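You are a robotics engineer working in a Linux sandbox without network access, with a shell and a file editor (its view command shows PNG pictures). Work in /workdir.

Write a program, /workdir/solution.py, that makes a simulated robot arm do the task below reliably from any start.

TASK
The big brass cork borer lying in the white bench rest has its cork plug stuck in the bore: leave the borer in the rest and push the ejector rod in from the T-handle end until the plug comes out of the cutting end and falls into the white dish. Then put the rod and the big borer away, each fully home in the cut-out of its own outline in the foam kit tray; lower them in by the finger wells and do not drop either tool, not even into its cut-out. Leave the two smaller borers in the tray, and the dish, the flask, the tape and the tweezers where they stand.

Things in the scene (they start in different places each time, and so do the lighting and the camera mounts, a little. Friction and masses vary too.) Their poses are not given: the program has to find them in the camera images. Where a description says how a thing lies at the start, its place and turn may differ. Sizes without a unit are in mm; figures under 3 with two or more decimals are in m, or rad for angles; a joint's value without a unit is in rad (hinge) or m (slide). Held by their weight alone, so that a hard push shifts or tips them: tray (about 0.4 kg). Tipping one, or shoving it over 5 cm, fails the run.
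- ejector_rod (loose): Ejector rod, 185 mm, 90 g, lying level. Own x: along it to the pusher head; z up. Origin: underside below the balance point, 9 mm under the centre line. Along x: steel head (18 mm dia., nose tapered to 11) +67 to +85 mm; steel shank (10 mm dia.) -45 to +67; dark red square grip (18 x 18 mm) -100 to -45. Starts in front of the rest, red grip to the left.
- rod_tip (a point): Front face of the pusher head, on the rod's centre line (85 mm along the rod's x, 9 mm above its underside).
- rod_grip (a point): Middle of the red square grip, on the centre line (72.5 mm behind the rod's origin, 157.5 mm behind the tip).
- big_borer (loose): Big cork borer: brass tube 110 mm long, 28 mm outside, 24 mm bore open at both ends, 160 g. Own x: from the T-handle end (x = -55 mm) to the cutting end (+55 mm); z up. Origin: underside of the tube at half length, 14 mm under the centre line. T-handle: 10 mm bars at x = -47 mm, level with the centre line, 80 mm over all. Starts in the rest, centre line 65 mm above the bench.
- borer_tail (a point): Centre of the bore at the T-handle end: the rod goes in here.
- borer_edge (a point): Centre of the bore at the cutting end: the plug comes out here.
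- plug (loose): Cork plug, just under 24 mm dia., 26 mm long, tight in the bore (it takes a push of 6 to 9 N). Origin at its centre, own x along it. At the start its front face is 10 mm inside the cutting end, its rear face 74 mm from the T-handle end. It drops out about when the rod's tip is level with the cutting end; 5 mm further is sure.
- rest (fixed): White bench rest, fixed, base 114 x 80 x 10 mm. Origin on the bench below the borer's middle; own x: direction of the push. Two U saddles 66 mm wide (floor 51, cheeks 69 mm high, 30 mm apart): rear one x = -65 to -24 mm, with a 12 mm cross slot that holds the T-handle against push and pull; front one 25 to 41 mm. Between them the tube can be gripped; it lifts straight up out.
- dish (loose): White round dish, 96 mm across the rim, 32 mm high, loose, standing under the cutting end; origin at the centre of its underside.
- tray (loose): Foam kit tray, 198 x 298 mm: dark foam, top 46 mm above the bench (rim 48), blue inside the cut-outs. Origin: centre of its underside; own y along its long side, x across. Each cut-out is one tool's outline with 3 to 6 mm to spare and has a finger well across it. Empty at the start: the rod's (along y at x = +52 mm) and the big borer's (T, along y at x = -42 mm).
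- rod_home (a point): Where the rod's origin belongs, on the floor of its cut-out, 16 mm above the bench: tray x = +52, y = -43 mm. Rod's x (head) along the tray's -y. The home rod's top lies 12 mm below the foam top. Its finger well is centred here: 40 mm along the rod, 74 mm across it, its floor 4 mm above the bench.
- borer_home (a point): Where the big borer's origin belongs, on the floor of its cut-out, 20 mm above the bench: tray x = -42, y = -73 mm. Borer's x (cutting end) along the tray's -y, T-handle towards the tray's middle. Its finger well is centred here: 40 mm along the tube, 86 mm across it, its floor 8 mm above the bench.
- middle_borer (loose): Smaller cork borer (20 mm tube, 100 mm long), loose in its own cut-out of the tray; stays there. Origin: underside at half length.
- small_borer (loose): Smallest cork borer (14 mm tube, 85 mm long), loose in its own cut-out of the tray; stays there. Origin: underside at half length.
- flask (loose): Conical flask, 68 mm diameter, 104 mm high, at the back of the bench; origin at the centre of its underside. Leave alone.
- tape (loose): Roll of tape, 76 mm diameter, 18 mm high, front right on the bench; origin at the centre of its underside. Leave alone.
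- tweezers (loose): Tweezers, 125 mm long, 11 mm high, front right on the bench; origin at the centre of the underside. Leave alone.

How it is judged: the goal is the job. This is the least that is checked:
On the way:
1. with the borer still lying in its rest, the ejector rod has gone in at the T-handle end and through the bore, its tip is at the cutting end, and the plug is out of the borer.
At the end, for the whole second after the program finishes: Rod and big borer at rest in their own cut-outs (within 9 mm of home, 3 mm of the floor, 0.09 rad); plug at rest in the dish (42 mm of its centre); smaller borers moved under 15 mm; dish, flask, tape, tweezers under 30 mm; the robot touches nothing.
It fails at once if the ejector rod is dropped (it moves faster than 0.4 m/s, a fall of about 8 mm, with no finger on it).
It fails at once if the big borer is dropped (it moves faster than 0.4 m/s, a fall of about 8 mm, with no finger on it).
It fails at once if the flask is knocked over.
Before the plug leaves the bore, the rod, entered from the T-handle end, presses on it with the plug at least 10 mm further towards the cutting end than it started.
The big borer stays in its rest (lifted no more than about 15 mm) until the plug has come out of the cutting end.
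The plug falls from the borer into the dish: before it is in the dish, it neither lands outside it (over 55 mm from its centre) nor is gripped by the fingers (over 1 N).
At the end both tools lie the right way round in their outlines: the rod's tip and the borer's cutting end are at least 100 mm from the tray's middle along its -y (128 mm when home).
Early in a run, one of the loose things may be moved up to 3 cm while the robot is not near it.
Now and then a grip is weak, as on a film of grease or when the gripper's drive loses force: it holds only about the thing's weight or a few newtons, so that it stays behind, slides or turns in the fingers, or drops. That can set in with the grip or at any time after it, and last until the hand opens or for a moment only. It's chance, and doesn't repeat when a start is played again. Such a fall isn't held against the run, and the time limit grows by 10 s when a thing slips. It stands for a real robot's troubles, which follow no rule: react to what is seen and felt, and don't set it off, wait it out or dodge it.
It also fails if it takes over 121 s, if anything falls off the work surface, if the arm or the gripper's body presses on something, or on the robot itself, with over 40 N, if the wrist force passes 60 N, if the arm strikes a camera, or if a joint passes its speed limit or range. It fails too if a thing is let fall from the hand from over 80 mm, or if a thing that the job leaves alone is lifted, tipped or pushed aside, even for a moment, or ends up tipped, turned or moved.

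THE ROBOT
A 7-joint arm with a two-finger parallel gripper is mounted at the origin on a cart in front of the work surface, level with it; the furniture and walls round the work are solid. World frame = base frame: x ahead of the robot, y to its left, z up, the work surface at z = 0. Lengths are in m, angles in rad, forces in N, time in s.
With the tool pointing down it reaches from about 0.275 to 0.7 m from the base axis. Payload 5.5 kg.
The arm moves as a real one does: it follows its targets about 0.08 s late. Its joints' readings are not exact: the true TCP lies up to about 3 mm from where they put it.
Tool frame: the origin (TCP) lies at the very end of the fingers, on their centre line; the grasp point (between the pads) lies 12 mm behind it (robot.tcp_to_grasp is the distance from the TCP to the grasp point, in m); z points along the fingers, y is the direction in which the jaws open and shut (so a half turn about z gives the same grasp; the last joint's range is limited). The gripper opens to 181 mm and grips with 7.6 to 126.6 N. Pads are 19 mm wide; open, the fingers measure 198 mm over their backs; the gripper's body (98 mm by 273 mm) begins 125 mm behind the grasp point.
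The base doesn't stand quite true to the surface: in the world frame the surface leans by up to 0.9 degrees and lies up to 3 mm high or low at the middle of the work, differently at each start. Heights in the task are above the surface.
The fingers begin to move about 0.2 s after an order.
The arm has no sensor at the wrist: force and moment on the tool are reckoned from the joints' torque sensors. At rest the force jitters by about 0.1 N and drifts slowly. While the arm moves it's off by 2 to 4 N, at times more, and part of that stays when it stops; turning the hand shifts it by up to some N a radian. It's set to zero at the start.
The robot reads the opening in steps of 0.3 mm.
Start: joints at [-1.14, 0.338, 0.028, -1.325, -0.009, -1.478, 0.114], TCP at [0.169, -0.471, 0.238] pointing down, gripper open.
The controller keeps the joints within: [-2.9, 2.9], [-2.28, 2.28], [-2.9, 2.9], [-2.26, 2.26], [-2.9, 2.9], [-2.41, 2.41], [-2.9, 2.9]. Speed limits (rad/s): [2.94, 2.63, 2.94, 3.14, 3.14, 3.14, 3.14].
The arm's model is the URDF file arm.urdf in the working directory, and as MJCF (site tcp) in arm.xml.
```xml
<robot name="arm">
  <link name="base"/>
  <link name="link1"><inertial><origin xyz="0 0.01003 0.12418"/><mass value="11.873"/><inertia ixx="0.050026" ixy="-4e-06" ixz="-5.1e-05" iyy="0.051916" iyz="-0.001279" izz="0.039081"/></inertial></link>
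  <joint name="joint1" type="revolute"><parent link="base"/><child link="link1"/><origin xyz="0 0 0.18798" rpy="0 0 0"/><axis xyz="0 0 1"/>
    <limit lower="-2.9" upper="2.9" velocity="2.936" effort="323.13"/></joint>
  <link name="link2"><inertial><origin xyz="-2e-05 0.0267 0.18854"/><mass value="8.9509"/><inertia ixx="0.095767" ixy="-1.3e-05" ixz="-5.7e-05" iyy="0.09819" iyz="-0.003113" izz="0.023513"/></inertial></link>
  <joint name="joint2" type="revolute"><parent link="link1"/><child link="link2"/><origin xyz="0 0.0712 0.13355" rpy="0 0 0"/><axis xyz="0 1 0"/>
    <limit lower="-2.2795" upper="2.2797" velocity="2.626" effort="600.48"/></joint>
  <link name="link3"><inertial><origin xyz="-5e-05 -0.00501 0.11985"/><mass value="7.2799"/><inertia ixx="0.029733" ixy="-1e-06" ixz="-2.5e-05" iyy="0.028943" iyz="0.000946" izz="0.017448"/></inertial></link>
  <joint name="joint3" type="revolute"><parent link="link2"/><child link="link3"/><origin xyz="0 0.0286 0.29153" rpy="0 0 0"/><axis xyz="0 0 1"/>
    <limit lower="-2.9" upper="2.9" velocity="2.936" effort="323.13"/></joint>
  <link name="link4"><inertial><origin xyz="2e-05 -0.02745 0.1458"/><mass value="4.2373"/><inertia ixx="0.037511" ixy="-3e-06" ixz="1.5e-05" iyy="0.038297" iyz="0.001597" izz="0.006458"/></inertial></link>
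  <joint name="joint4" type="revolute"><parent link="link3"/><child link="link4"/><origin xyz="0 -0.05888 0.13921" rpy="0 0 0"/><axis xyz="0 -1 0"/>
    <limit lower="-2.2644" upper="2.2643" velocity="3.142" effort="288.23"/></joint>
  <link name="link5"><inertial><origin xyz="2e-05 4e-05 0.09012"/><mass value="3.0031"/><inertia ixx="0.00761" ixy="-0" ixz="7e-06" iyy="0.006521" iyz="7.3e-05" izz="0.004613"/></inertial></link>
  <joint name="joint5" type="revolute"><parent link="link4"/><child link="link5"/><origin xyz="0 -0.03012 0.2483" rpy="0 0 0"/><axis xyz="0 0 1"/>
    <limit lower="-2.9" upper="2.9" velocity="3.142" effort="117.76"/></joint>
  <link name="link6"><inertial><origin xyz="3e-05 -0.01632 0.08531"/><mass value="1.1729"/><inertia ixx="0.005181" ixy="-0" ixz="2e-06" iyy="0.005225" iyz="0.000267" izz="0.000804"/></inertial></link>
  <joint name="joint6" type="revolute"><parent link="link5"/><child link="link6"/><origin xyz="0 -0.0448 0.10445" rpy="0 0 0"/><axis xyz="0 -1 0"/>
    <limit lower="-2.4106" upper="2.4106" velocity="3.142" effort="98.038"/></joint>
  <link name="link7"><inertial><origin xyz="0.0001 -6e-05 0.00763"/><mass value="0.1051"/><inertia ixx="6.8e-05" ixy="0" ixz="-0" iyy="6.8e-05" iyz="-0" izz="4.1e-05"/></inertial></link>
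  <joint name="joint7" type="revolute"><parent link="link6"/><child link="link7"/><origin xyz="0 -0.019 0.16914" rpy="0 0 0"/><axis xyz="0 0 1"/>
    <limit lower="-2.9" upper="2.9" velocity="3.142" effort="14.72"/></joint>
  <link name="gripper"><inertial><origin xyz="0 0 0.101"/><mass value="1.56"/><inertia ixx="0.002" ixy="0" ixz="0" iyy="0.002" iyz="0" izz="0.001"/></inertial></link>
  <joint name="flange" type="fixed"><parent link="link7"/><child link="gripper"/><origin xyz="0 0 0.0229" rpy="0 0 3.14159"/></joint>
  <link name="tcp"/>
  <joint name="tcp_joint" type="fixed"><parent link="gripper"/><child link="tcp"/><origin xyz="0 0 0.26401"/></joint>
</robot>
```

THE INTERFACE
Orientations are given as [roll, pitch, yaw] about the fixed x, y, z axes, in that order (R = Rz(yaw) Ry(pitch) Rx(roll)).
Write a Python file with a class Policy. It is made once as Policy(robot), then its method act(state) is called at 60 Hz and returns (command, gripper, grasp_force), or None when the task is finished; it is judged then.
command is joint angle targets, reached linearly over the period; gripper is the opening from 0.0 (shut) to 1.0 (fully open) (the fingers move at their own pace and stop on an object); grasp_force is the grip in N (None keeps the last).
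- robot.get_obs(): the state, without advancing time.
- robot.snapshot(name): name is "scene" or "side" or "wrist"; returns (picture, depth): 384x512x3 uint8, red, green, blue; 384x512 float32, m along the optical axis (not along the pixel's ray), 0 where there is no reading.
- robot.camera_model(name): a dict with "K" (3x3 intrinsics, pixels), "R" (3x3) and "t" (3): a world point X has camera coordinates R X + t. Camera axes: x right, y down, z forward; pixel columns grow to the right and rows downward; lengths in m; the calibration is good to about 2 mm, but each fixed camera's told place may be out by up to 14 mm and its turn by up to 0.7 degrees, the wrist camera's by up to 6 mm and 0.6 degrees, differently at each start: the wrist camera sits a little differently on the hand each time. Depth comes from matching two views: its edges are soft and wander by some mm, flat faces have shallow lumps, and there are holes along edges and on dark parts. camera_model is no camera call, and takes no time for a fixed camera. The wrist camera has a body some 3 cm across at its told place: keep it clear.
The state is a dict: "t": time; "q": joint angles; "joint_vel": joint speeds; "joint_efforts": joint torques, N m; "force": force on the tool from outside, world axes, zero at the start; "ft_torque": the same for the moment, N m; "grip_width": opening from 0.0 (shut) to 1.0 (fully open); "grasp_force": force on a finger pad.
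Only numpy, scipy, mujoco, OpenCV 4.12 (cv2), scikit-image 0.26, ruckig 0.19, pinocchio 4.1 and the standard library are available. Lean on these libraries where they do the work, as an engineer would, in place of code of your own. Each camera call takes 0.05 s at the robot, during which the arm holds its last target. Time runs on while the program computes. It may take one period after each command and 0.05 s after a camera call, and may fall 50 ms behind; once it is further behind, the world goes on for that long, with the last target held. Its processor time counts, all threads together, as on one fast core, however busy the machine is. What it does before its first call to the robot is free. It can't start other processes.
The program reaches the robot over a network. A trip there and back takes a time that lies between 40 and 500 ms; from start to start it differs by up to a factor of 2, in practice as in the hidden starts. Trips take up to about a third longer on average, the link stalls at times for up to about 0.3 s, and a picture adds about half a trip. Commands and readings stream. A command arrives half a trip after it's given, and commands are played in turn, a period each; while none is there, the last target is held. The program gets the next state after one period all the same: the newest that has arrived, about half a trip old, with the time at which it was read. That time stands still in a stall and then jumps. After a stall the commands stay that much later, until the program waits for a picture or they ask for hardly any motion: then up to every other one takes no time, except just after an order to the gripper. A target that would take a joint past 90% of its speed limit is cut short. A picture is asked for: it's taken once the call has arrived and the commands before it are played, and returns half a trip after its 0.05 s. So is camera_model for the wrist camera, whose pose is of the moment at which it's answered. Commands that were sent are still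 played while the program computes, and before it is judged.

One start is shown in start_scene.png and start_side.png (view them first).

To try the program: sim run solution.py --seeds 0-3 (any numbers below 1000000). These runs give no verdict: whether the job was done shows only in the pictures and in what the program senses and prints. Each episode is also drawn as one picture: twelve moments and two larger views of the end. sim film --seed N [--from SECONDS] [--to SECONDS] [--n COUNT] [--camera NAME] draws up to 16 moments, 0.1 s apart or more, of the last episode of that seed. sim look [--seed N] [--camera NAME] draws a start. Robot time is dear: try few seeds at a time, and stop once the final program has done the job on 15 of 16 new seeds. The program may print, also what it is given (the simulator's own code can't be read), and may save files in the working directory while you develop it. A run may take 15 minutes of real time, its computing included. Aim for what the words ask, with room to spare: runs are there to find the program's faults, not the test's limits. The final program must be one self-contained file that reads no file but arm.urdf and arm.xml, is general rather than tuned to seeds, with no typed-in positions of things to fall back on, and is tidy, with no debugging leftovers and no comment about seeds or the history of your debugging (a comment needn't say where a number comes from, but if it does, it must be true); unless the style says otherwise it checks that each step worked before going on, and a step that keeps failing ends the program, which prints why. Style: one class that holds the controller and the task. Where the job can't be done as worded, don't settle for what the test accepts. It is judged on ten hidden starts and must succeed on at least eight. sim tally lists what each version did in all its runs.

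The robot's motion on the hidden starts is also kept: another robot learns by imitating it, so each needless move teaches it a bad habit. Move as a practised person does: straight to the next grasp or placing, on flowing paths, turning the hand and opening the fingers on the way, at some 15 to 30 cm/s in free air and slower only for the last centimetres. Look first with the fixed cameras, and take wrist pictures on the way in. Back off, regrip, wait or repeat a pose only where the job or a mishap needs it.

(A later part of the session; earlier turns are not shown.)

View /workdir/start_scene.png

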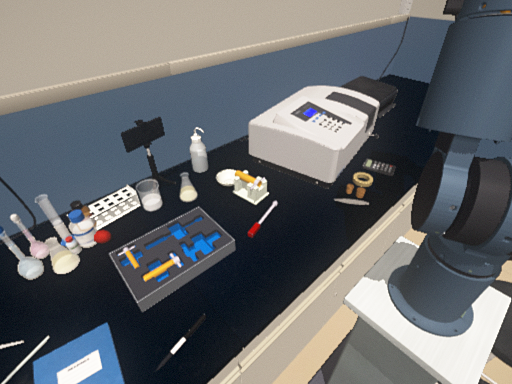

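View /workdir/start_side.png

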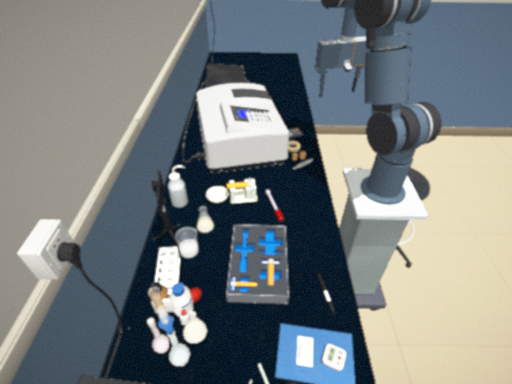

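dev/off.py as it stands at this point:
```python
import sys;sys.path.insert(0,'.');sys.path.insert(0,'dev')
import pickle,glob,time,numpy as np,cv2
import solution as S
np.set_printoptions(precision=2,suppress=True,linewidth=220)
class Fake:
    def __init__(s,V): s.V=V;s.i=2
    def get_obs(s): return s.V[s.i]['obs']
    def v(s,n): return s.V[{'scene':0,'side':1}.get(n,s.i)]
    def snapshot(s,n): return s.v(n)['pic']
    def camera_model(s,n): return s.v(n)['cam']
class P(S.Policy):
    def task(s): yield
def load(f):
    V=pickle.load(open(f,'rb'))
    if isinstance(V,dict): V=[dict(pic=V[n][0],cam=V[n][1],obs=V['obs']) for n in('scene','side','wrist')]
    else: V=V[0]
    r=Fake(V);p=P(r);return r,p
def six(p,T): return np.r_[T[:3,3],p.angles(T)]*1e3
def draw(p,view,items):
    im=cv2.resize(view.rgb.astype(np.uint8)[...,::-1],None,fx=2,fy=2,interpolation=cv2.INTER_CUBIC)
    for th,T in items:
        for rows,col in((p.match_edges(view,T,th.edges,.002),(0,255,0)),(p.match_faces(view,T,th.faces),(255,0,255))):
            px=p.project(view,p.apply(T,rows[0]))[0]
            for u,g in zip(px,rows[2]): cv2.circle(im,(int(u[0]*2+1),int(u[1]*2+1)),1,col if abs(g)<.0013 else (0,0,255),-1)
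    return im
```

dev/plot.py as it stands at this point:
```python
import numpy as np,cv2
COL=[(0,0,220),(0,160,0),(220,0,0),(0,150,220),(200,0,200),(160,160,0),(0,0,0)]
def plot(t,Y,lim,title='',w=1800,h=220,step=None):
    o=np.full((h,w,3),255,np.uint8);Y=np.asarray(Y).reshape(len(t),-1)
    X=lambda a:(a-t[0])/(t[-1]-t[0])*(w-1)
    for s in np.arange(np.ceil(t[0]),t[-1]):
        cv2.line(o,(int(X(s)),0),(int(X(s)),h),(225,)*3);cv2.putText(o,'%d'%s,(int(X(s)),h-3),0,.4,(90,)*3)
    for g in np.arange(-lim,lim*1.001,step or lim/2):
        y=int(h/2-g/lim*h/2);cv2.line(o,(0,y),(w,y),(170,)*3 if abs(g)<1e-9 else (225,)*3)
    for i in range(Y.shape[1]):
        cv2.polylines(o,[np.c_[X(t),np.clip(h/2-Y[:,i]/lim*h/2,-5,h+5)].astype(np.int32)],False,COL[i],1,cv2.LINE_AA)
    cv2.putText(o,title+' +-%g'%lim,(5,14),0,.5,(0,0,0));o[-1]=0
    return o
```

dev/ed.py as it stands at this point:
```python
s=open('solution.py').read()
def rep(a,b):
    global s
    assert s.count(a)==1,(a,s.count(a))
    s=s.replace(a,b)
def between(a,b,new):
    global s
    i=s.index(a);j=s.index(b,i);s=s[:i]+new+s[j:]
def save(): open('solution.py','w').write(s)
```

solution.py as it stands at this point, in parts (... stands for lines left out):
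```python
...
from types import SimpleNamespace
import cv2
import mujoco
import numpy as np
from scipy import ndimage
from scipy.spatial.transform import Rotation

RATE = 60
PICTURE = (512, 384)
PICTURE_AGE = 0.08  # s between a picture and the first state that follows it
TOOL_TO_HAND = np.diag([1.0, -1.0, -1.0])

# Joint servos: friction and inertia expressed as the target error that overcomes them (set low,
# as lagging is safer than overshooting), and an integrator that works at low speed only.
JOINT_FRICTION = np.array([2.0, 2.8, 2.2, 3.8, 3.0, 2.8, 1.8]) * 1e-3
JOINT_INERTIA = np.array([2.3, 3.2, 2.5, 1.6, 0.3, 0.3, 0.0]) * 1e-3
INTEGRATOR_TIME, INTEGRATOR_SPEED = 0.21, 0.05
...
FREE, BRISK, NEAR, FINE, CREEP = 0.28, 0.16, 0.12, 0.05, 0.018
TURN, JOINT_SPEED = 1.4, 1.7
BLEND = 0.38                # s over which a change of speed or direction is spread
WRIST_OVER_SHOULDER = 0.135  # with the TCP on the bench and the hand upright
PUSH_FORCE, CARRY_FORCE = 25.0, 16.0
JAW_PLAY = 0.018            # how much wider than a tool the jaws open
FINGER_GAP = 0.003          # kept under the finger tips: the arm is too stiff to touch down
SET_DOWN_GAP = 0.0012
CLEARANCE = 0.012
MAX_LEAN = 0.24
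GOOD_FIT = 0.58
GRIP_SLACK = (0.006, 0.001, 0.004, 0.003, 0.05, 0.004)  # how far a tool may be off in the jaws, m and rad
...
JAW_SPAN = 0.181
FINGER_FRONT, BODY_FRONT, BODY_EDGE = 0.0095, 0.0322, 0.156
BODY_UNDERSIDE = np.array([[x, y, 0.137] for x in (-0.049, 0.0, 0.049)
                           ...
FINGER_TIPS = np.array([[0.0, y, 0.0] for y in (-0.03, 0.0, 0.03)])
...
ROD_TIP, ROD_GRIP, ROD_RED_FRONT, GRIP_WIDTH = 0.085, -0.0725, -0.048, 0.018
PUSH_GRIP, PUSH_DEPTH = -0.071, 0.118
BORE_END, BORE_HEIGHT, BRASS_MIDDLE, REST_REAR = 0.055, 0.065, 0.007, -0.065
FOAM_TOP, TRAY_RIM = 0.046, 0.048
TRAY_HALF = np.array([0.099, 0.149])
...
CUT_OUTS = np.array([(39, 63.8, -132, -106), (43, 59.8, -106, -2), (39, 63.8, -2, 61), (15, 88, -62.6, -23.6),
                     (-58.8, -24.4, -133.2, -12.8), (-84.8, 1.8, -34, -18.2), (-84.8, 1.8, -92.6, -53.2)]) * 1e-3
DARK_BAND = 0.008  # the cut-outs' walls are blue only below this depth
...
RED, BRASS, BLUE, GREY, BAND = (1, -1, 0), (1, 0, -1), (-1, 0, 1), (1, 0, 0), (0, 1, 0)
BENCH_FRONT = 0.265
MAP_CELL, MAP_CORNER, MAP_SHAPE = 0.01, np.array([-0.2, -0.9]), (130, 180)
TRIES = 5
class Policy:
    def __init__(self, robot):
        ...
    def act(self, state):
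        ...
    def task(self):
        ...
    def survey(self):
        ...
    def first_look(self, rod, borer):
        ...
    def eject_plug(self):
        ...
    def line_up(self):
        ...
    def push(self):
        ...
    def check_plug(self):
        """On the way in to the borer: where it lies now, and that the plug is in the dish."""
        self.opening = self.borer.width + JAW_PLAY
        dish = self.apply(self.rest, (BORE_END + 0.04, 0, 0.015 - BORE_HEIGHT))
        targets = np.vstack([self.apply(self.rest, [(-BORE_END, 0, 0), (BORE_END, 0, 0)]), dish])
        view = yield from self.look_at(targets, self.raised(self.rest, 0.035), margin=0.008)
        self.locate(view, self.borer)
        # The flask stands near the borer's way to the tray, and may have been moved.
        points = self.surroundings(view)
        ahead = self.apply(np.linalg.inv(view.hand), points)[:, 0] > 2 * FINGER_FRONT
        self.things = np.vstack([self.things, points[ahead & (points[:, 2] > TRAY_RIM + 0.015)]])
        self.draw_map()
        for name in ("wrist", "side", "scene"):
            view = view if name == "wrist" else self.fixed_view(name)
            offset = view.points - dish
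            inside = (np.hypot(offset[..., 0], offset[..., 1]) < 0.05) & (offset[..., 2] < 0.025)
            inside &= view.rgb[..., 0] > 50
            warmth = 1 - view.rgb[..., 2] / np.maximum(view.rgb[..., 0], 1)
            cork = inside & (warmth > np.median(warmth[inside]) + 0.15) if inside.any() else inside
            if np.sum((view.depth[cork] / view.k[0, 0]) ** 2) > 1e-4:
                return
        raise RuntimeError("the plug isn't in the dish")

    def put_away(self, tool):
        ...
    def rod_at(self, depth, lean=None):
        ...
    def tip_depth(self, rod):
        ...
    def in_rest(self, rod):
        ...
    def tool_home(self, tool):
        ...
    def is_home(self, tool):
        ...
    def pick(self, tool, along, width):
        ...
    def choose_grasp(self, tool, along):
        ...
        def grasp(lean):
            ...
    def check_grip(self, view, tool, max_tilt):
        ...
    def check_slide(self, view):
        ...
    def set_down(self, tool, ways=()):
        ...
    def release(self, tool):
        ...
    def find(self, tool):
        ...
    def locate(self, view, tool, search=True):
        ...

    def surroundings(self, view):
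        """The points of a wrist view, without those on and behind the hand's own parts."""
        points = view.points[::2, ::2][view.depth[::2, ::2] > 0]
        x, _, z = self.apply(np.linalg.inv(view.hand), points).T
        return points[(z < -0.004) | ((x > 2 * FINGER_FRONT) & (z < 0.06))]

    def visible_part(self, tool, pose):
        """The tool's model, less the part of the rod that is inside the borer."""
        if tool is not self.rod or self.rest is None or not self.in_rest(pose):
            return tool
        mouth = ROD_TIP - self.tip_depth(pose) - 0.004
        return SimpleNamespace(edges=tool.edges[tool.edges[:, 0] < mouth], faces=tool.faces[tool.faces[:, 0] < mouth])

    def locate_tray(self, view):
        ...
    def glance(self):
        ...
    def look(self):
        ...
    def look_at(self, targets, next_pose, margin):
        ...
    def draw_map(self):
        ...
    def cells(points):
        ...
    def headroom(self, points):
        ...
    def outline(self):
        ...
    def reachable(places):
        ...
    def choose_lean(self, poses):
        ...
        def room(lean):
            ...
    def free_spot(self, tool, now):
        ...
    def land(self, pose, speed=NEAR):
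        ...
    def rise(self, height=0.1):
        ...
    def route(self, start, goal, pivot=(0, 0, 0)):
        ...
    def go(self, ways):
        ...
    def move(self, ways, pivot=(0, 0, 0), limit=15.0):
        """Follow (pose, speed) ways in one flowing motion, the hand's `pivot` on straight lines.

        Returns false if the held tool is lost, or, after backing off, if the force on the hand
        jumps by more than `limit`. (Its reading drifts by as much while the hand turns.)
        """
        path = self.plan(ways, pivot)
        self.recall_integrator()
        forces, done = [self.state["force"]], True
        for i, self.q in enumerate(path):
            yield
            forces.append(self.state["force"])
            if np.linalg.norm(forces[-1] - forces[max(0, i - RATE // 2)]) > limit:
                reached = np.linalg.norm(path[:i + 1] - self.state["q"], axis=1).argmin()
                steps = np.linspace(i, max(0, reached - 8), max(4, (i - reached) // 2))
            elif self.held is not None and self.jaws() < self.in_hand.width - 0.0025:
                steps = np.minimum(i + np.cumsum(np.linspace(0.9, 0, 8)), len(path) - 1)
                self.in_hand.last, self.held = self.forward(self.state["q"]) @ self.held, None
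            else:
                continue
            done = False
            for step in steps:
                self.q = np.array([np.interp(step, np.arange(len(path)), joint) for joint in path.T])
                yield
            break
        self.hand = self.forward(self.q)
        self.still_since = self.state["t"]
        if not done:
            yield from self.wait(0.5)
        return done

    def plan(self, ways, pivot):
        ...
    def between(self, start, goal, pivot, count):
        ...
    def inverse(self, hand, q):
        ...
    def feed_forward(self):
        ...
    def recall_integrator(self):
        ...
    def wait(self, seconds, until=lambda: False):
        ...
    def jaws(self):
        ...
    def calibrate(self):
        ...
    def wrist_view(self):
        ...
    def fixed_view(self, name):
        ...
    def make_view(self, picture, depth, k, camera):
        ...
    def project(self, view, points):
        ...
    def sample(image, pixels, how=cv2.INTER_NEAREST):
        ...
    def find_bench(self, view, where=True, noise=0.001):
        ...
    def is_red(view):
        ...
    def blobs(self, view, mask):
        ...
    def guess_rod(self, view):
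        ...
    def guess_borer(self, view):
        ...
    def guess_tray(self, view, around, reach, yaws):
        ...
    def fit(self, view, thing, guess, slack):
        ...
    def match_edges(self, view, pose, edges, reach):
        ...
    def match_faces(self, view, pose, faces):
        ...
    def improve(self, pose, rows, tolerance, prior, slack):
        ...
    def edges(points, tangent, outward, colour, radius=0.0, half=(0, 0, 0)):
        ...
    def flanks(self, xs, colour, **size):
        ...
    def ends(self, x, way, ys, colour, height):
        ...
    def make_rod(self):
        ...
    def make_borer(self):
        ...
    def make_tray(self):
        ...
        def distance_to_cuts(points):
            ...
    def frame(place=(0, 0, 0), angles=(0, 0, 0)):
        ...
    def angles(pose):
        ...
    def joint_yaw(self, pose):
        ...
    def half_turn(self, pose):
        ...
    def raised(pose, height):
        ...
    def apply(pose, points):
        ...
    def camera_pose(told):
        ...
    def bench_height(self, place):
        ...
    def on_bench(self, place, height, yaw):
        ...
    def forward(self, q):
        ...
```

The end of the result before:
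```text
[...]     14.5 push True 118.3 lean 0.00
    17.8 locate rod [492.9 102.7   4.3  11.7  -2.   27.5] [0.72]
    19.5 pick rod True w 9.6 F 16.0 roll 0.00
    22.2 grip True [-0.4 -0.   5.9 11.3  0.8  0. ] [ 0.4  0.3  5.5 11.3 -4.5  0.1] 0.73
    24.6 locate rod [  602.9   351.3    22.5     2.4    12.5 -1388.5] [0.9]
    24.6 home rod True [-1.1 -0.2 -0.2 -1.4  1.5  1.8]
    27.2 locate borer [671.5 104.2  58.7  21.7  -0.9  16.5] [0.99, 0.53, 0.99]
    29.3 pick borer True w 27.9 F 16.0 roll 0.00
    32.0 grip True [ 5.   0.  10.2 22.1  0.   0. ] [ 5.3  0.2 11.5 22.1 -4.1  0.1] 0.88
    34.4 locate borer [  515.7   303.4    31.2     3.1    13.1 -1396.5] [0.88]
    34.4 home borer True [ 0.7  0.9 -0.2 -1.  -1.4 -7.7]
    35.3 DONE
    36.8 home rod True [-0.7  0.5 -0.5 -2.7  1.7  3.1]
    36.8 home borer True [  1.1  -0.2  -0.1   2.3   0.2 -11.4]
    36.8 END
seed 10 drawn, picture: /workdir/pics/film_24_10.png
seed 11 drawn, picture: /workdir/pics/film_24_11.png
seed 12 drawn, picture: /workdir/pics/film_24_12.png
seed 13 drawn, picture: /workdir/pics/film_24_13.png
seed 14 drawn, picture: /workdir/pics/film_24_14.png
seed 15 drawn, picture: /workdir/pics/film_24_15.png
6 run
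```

```bash
cd /workdir; cat > /tmp/t15.py <<'E'
import sys;sys.path.insert(0,'dev')
from off import *;from plot import plot
ims=[]
for f in sorted(glob.glob('dev/r_*.pkl'))+['dev/old/r_22020620.pkl']:
  D=pickle.load(open(f,'rb'));p=P(Fake([D['V'][0]]*3));L=D['log']
  for e in D['ev']:
    if e[2][:2]==('pick','borer'):
        l=L[e[0]-25:e[0]+110];t=np.array([x[0]['t'] for x in l]);F=np.array([x[0]['force'] for x in l]);H=np.array([p.forward(x[0]['q'])[:3,3] for x in l]);H-=H[25]
        ims.append(plot(t,np.c_[F-F[0],[x[0]['grasp_force'] for x in l],[x[0]['grip_width']*181-28 for x in l],H[:,2]*500,H[:,0]*2000],22,f[-10:]+' Fxyz grip w z/2 2x',w=600,h=300,step=5.5))
ims+=[ims[0]*0]*(-len(ims)%3);cv2.imwrite('/tmp/a.png',np.vstack([np.hstack(ims[i:i+3]) for i in range(0,len(ims),3)]))
E
python /tmp/t15.py
```

View /tmp/a.png

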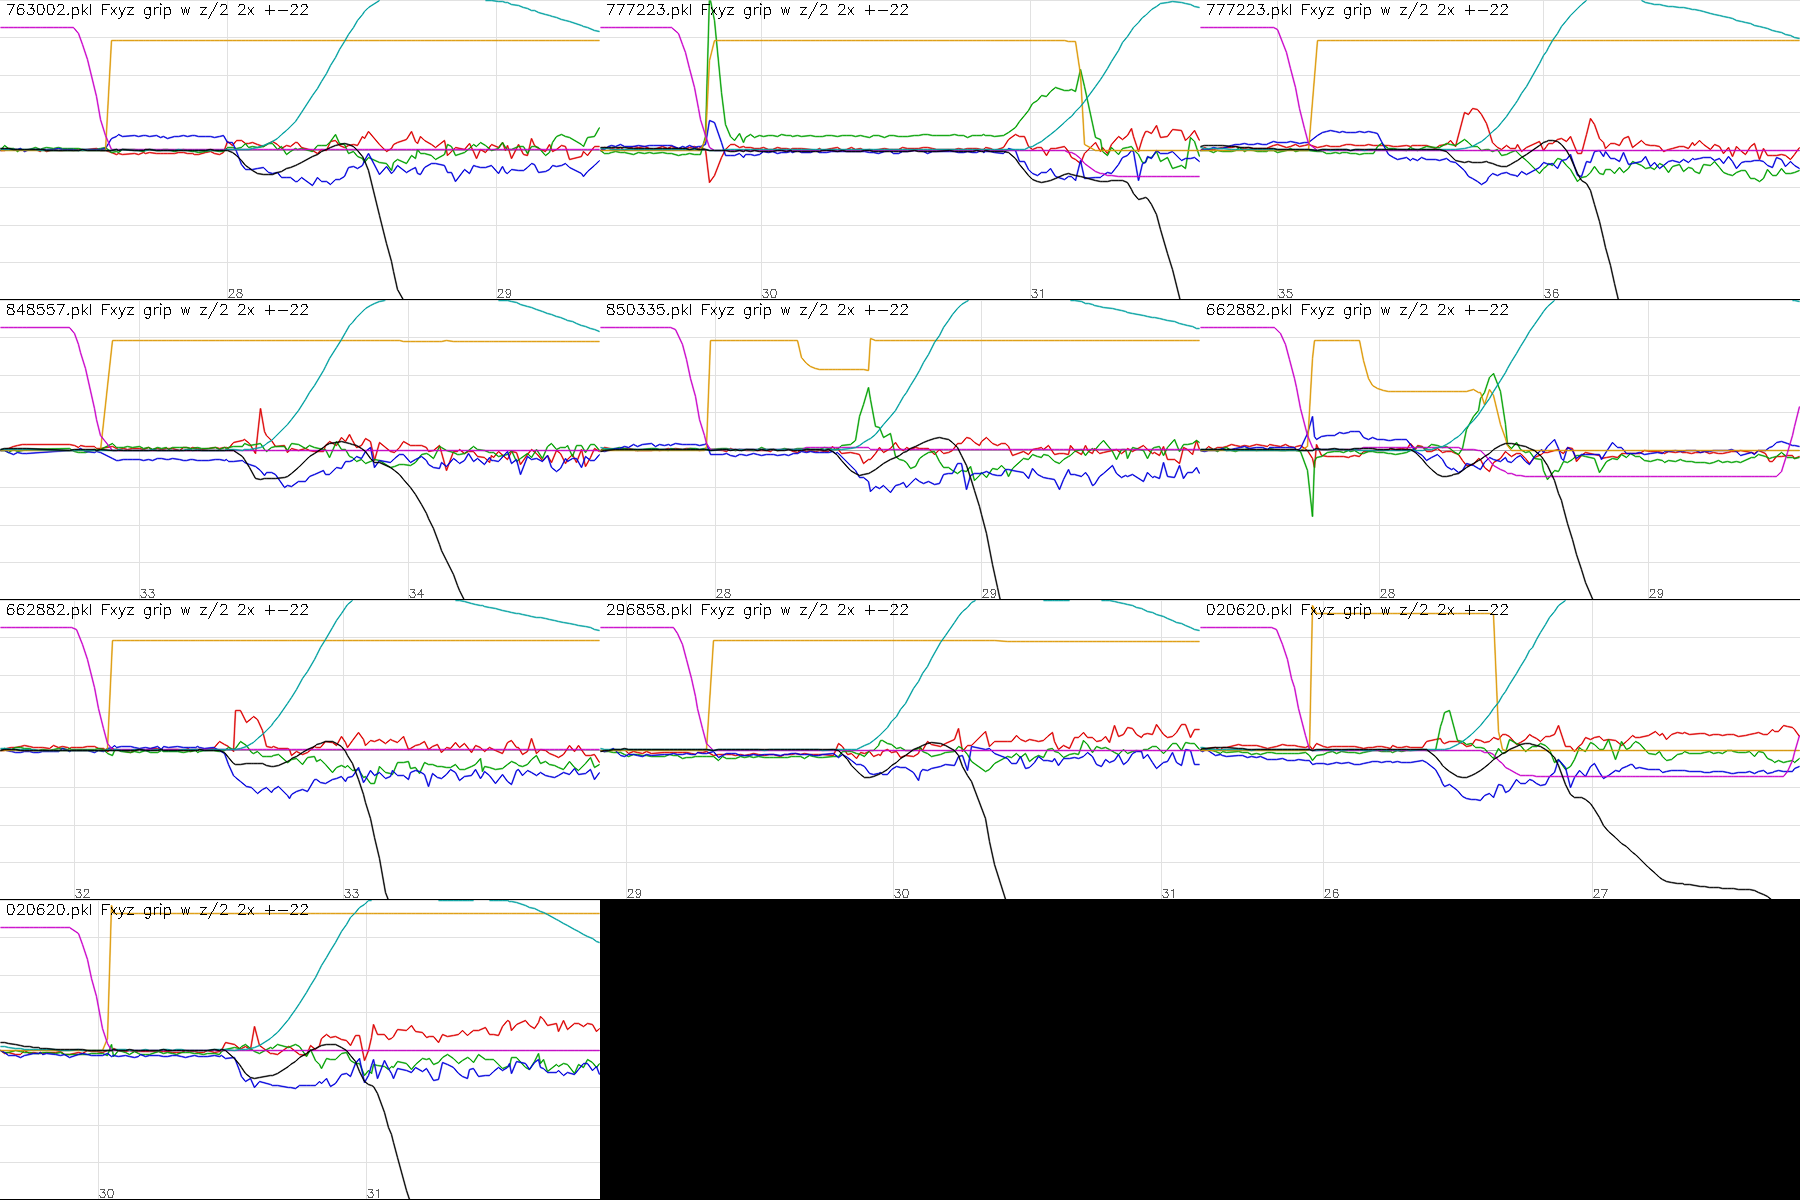

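```bash
cd /workdir; cat > /tmp/t16.py <<'E'
import sys;sys.path.insert(0,'dev')
from off import *
for f in sorted(glob.glob('dev/r_*.pkl')):
  D=pickle.load(open(f,'rb'));p=P(Fake([D['V'][0]]*3));L=D['log'];o=[]
  for v in D['V'][2:]:
    ob=v['obs'];k=max(i for i,l in enumerate(L) if l[0]['t']<ob['t']-.05);X=lambda q:p.forward(q)[:3,3]*1e3;g=X(L[k][1])
    o.append((ob['t'],ob['t']-L[k][0]['t'],np.linalg.norm(X(L[k][0]['q'])-g),np.linalg.norm(X(ob['q'])-g),np.linalg.norm(X(ob['q']-ob['joint_vel']*.1)-X(ob['q']))*10))
  print(f);print(np.array(o).T)
E
python /tmp/t16.py; python dev/show.py dev/r_22108777223.pkl
```

View /tmp/b.png

```text
dev/r_22108763002.pkl
[[ 4.57  6.22 10.29 13.59 16.7  20.84 23.05 25.52 30.24 32.53 34.81]
 [ 0.33  0.4   0.34  0.43  0.35  0.33  0.32  0.33  0.36  0.39  0.34]
 [ 1.03  0.7   6.01  0.96  0.62  2.31  0.2   2.92  3.04  0.25  1.61]
 [ 1.07  0.71  0.98  1.84  0.25  2.33  0.19  0.87  1.56  0.25  1.49]
 [ 0.17  0.97  0.82  1.08  5.95  0.78  0.66  0.96  3.41  0.77  2.65]]
dev/r_22108777223.pkl
[[ 5.17  6.88 11.16 14.57 17.79 22.55 24.96 27.77 33.29 38.08 40.58 43.03]
 [ 0.46  0.51  0.54  0.59  0.49  0.5   0.52  0.5   0.49  0.51  0.53  0.51]
 [ 1.97  3.35 16.38  8.11  0.75  4.32  0.5   4.12  1.49  5.85  0.51  1.15]
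 [ 0.93  1.55  0.78  1.65  0.62  2.04  0.55  0.58  0.16  0.82  0.48  0.74]
 [ 1.79  5.51  0.18  0.51  4.87  5.54  0.43  2.36  2.06  3.87  1.7   3.  ]]
dev/r_22108848557.pkl
[[ 4.43  6.11 10.21 13.38 16.67 21.13 25.93 28.22 30.92 35.62 37.85 40.08]
 [ 0.35  0.3   0.3   0.35  0.31  0.3   0.3   0.33  0.32  0.29  0.28  0.32]
 [ 1.02  1.29  4.31  1.09  0.46  0.64  1.7   1.37  3.08  4.96  0.5   1.87]
 [ 0.36  1.16  0.76  1.11  0.34  0.65  1.9   0.38  1.68  2.07  0.49  0.69]
 [ 0.54  3.43  1.67  0.68  1.08  0.38  1.26  2.75  1.8  12.09  1.69 10.05]]
dev/r_22108850335.pkl
[[ 4.39  6.12 10.22 13.43 16.62 20.93 23.32 26.02 30.75 32.96 35.19]
 [ 0.31  0.32  0.38  0.37  0.36  0.33  0.51  0.37  0.31  0.32  0.34]
 [ 0.86  0.61 10.92  1.39  0.49  3.43  0.4   4.33  3.33  0.24  2.82]
 [ 1.05  0.23  1.27  1.75  0.51  3.3   0.34  2.57  2.17  0.24  1.41]
 [ 1.37  2.14  1.7   1.33  0.84  1.62  0.45  8.62  2.33  1.13  4.02]]
dev/r_22121662882.pkl
[[ 4.39  6.01  9.94 13.14 16.33 20.76 22.98 25.82 30.32 35.25 37.5  39.77]
 [ 0.32  0.33  0.38  0.33  0.35  0.32  0.37  0.33  0.32  0.31  0.34  0.33]
 [ 0.91  1.24  8.74  0.81  0.49  2.08  0.4   3.84  2.09  3.35  0.31  1.88]
 [ 1.08  1.4   1.07  2.    0.61  2.07  0.4   1.26  1.27  2.02  0.31  1.29]
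 [ 0.48  0.96  1.03  0.87  1.63  7.43  0.41  3.95 10.    2.37  0.36  6.04]]
dev/r_22122296858.pkl
[[ 4.78  6.96 11.22 14.53 17.75 22.24 24.62 27.24 32.02 34.42 36.79]
 [ 0.46  0.68  0.46  0.5   0.44  0.48  0.47  0.42  0.46  0.49  0.47]
 [ 1.86  1.19 13.25  4.65  0.98  5.12  0.3   2.24  4.44  0.19  1.26]
 [ 1.02  0.25  0.83  1.55  0.38  2.4   0.3   0.28  1.79  0.2   0.91]
 [ 1.87  2.01  0.65  0.86  1.09  3.46  1.38  2.27  4.22  0.53  0.93]]
```

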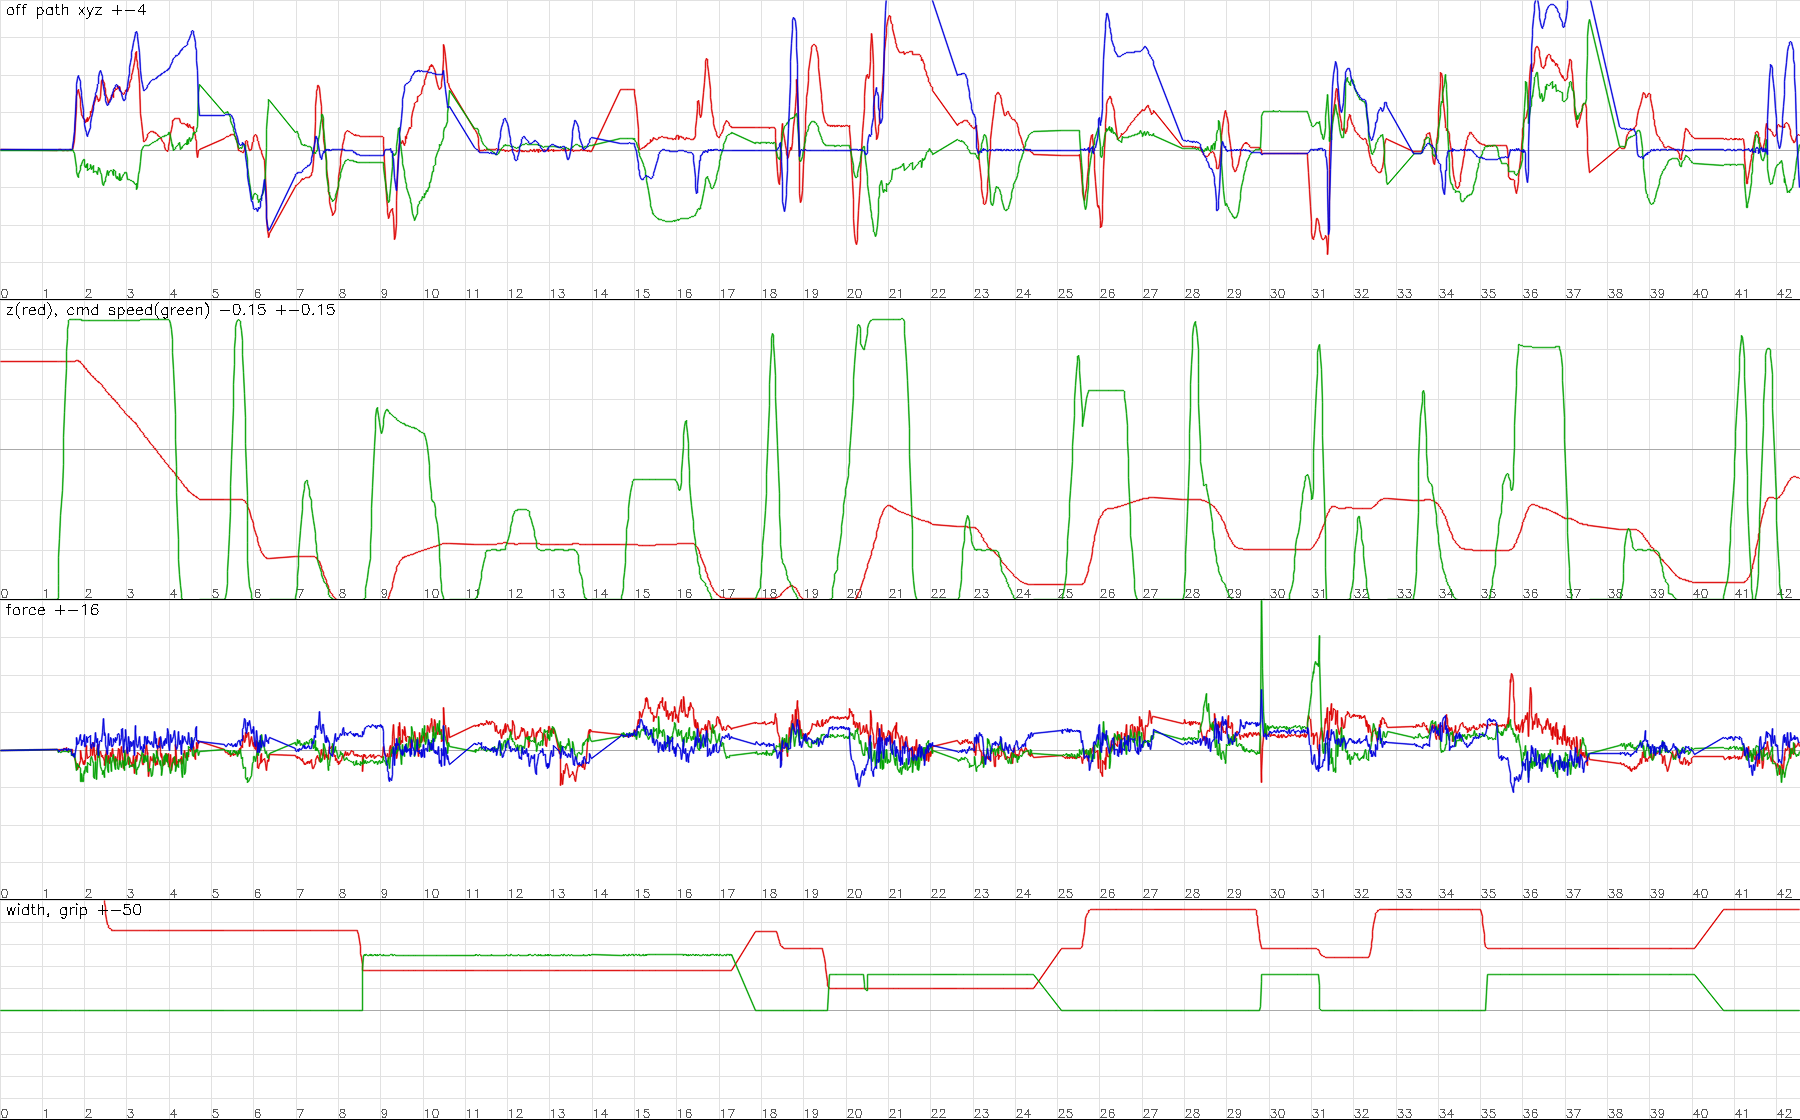

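```bash
cd /workdir; python - <<'E'
import sys;sys.path.insert(0,'dev')
from ed import *
rep("forces, done = [self.state[\"force\"]], True","forces, done = [], True")
rep("""            if np.linalg.norm(forces[-1] - forces[max(0, i - RATE // 2)]) > limit:
""","""            recent = forces[STALE_STATES:][-RATE // 2:]
            if recent and np.linalg.norm(recent[-1] - recent[0]) > limit:
""")
rep("PICTURE = (512, 384)\n","STALE_STATES = 8  # the first states of a move still tell of what came before it\nPICTURE = (512, 384)\n")
between('''        """The points of a wrist view, without''',"    def visible_part",'''        """The points of a wrist view, without the hand's own parts and their blurred edges."""
        x, _, z = np.moveaxis(self.apply(np.linalg.inv(view.hand), view.points), -1, 0)
        own = (view.depth > 0) & (z > -0.002) & (x < np.where(z > 0.06, 0.05, 2 * FINGER_FRONT))
        own = cv2.dilate(own.astype(np.uint8), np.ones((15, 15), np.uint8)) > 0
        return view.points[::2, ::2][(~own & (view.depth > 0))[::2, ::2]]

''')
rep("""        ahead = self.apply(np.linalg.inv(view.hand), points)[:, 0] > 2 * FINGER_FRONT
        self.things = np.vstack([self.things, points[ahead & (points[:, 2] > TRAY_RIM + 0.015)]])""","""        self.things = np.vstack([self.things, points[points[:, 2] > TRAY_RIM + 0.015]])""")
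save()
E
cat > dev/fault.py <<'E'
class Policy(Checked):
    def __init__(s,r):
        super().__init__(r);s.faults=list(FAULTS);s.loose=0;s.deep=0
    def act(s,st):
        r=super().act(st)
        if r is None: return r
        if s.held is not None and s.faults:
            T=s.forward(s.q)@s.held;kind,x=s.faults[0];go=False
            if kind in('push','pull') and s.in_hand is s.rod and s.in_rest(T):
                d=s.tip_depth(T);s.deep=max(s.deep,d);go=d>x if kind=='push' else (s.deep>.11 and d<x)
            if kind==s.in_hand.name and s.held[0,3]<.03: go=s.apply(np.linalg.inv(s.tray.pose),T[:3,3])[1]>x and T[2,3]>.06
            if go: s.faults.pop(0);s.loose=18;s.say('INDUCED',kind,x)
        if s.loose: s.loose-=1;r=(r[0],(s.in_hand.width+.014)/JAW_SPAN,r[2])
        return r
E
mk(){ (cat dev/final_look.py; echo "FAULTS=$1"; cat dev/fault.py) > /tmp/x.py; python dev/mk.py /tmp/x.py; }
mv dev/r_*.pkl dev/old; mk "[('push',.055),('rod',-.17),('borer',-.17)]"; sim run dev/run.py --seeds 16 | grep -v " tray "
```

```text
seed 16: ran (65.78 s, 2.75 s of it while the program computed)
  peaks (forces smoothed over 0.04 s; joint_speed as a share of its limit): {'wrist_N': 5.15, 'joint_speed': 0.54}
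  printed:
    dev/r_22148058753.pkl
    4.7 locate rod [  450.     69.     10.3     0.      0.8 -1483.7] [0.17, 0.97]
    4.7 locate borer [628.6  78.8  64.8   7.9  14.6 218.3] [0.18, 0.53, 0.99]
    6.5 locate rod [  450.4    68.3    10.2     0.     -5.6 -1485.3] [0.97, 0.97]
    8.1 pick rod True w 17.8 F 25.5 roll -0.00
    10.6 grip True [71.  -0.   6.   0.  -0.1  0. ] [70.9  0.6  6.1 -0.   4.2  0.4] 0.86
    12.0 INDUCED push 0.055
    13.5 MOVE ABORTED lost [525.5  55.3  59.6]
    13.5 push False False lean 0.00
    15.2 locate rod [ 563.8   64.1   55.9   -6.1 -156.4  278.2] [0.64, 0.38]
    17.2 pick rod True w 18.0 F 29.0 roll -0.00
    18.8 grip True [70.4  0.   6.7  0.   1.4  0. ] [64.6 -0.3  7.3 -0.  -2.5 -0.5] 0.90
    20.8 slide True 64.0 [0.9, 0.9]
    20.8 push True 117.3 lean 0.00
    24.0 locate rod [454.   25.9  11.   -5.3   4.7 220.7] [0.92]
    25.7 pick rod True w 9.6 F 16.0 roll 0.00
    27.1 INDUCED rod -0.17
    28.7 grip False [-0.6  0.   5.9 -5.2  1.2  0. ] [ 2.9 -0.2  5.6 -5.2  3.3 -0.2] 0.00
    29.5 MOVE ABORTED lost [616.2 305.5  71.1]
    31.2 locate rod [  561.    231.4    50.8     0.1   -13.7 -1143. ] [0.0, 0.7]
    33.5 pick rod True w 9.6 F 16.1 roll -0.00
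    35.4 grip True [-29.7  -0.    3.   -0.1  -0.3   0. ] [-27.5   0.1   4.2  -0.1 -17.5   0.4] 0.60
    38.2 locate rod [  380.3   305.3     9.1   -10.7    -6.8 -1644.1] [0.83]
    40.1 pick rod True w 9.6 F 16.0 roll -0.00
    42.5 grip True [ -0.3  -0.    5.8 -11.3   0.4  -0. ] [  0.7   0.2   5.7 -11.3  -1.9   0.5] 0.76
    45.0 locate rod [  612.6   307.7    23.5    -9.8    -6.3 -1649.8] [0.9]
    45.0 home rod True [ 0.  -0.3 -0.2  0.3 -0.5  5.4]
    47.9 locate borer [629.4  78.3  65.1  -7.3   2.4 210. ] [0.91, 0.53, 0.92]
    50.0 pick borer True w 27.9 F 16.0 roll 0.00
    51.3 INDUCED borer -0.17
    52.9 grip False [ 4.8 -0.   9.9 -7.7  0.3  0. ] [ 1.2  0.1 11.3 -7.7  4.8 -0. ] 0.00
    53.7 MOVE ABORTED lost [516.8 290.6  75.8]
    55.1 locate borer [ 543.2  232.9   60.3   37.1  -44.1 -971.9] [0.0, 0.53, 0.97]
    57.3 pick borer True w 27.9 F 17.3 roll 0.00
    59.3 grip True [ 4.8  0.  10.9 38.7  0.2 -0. ] [ 4.7  0.2 11.  38.6 -0.7 -0. ] 0.89
    61.6 locate borer [  515.3   286.3    33.6   -11.1    -5.4 -1655. ] [0.93]
    61.6 home borer True [-0.6 -0.7 -0.2  0.7 -2.1  1.3]
    62.5 DONE
    64.0 home rod True [ 0.6  0.5 -0.2  1.2  2.8  8.9]
    64.0 home borer True [  0.3  -1.4  -0.1 -11.7  -1.4   2.4]
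    64.0 END
seed 16 drawn, picture: /workdir/pics/film_25_16.png
1 run
```

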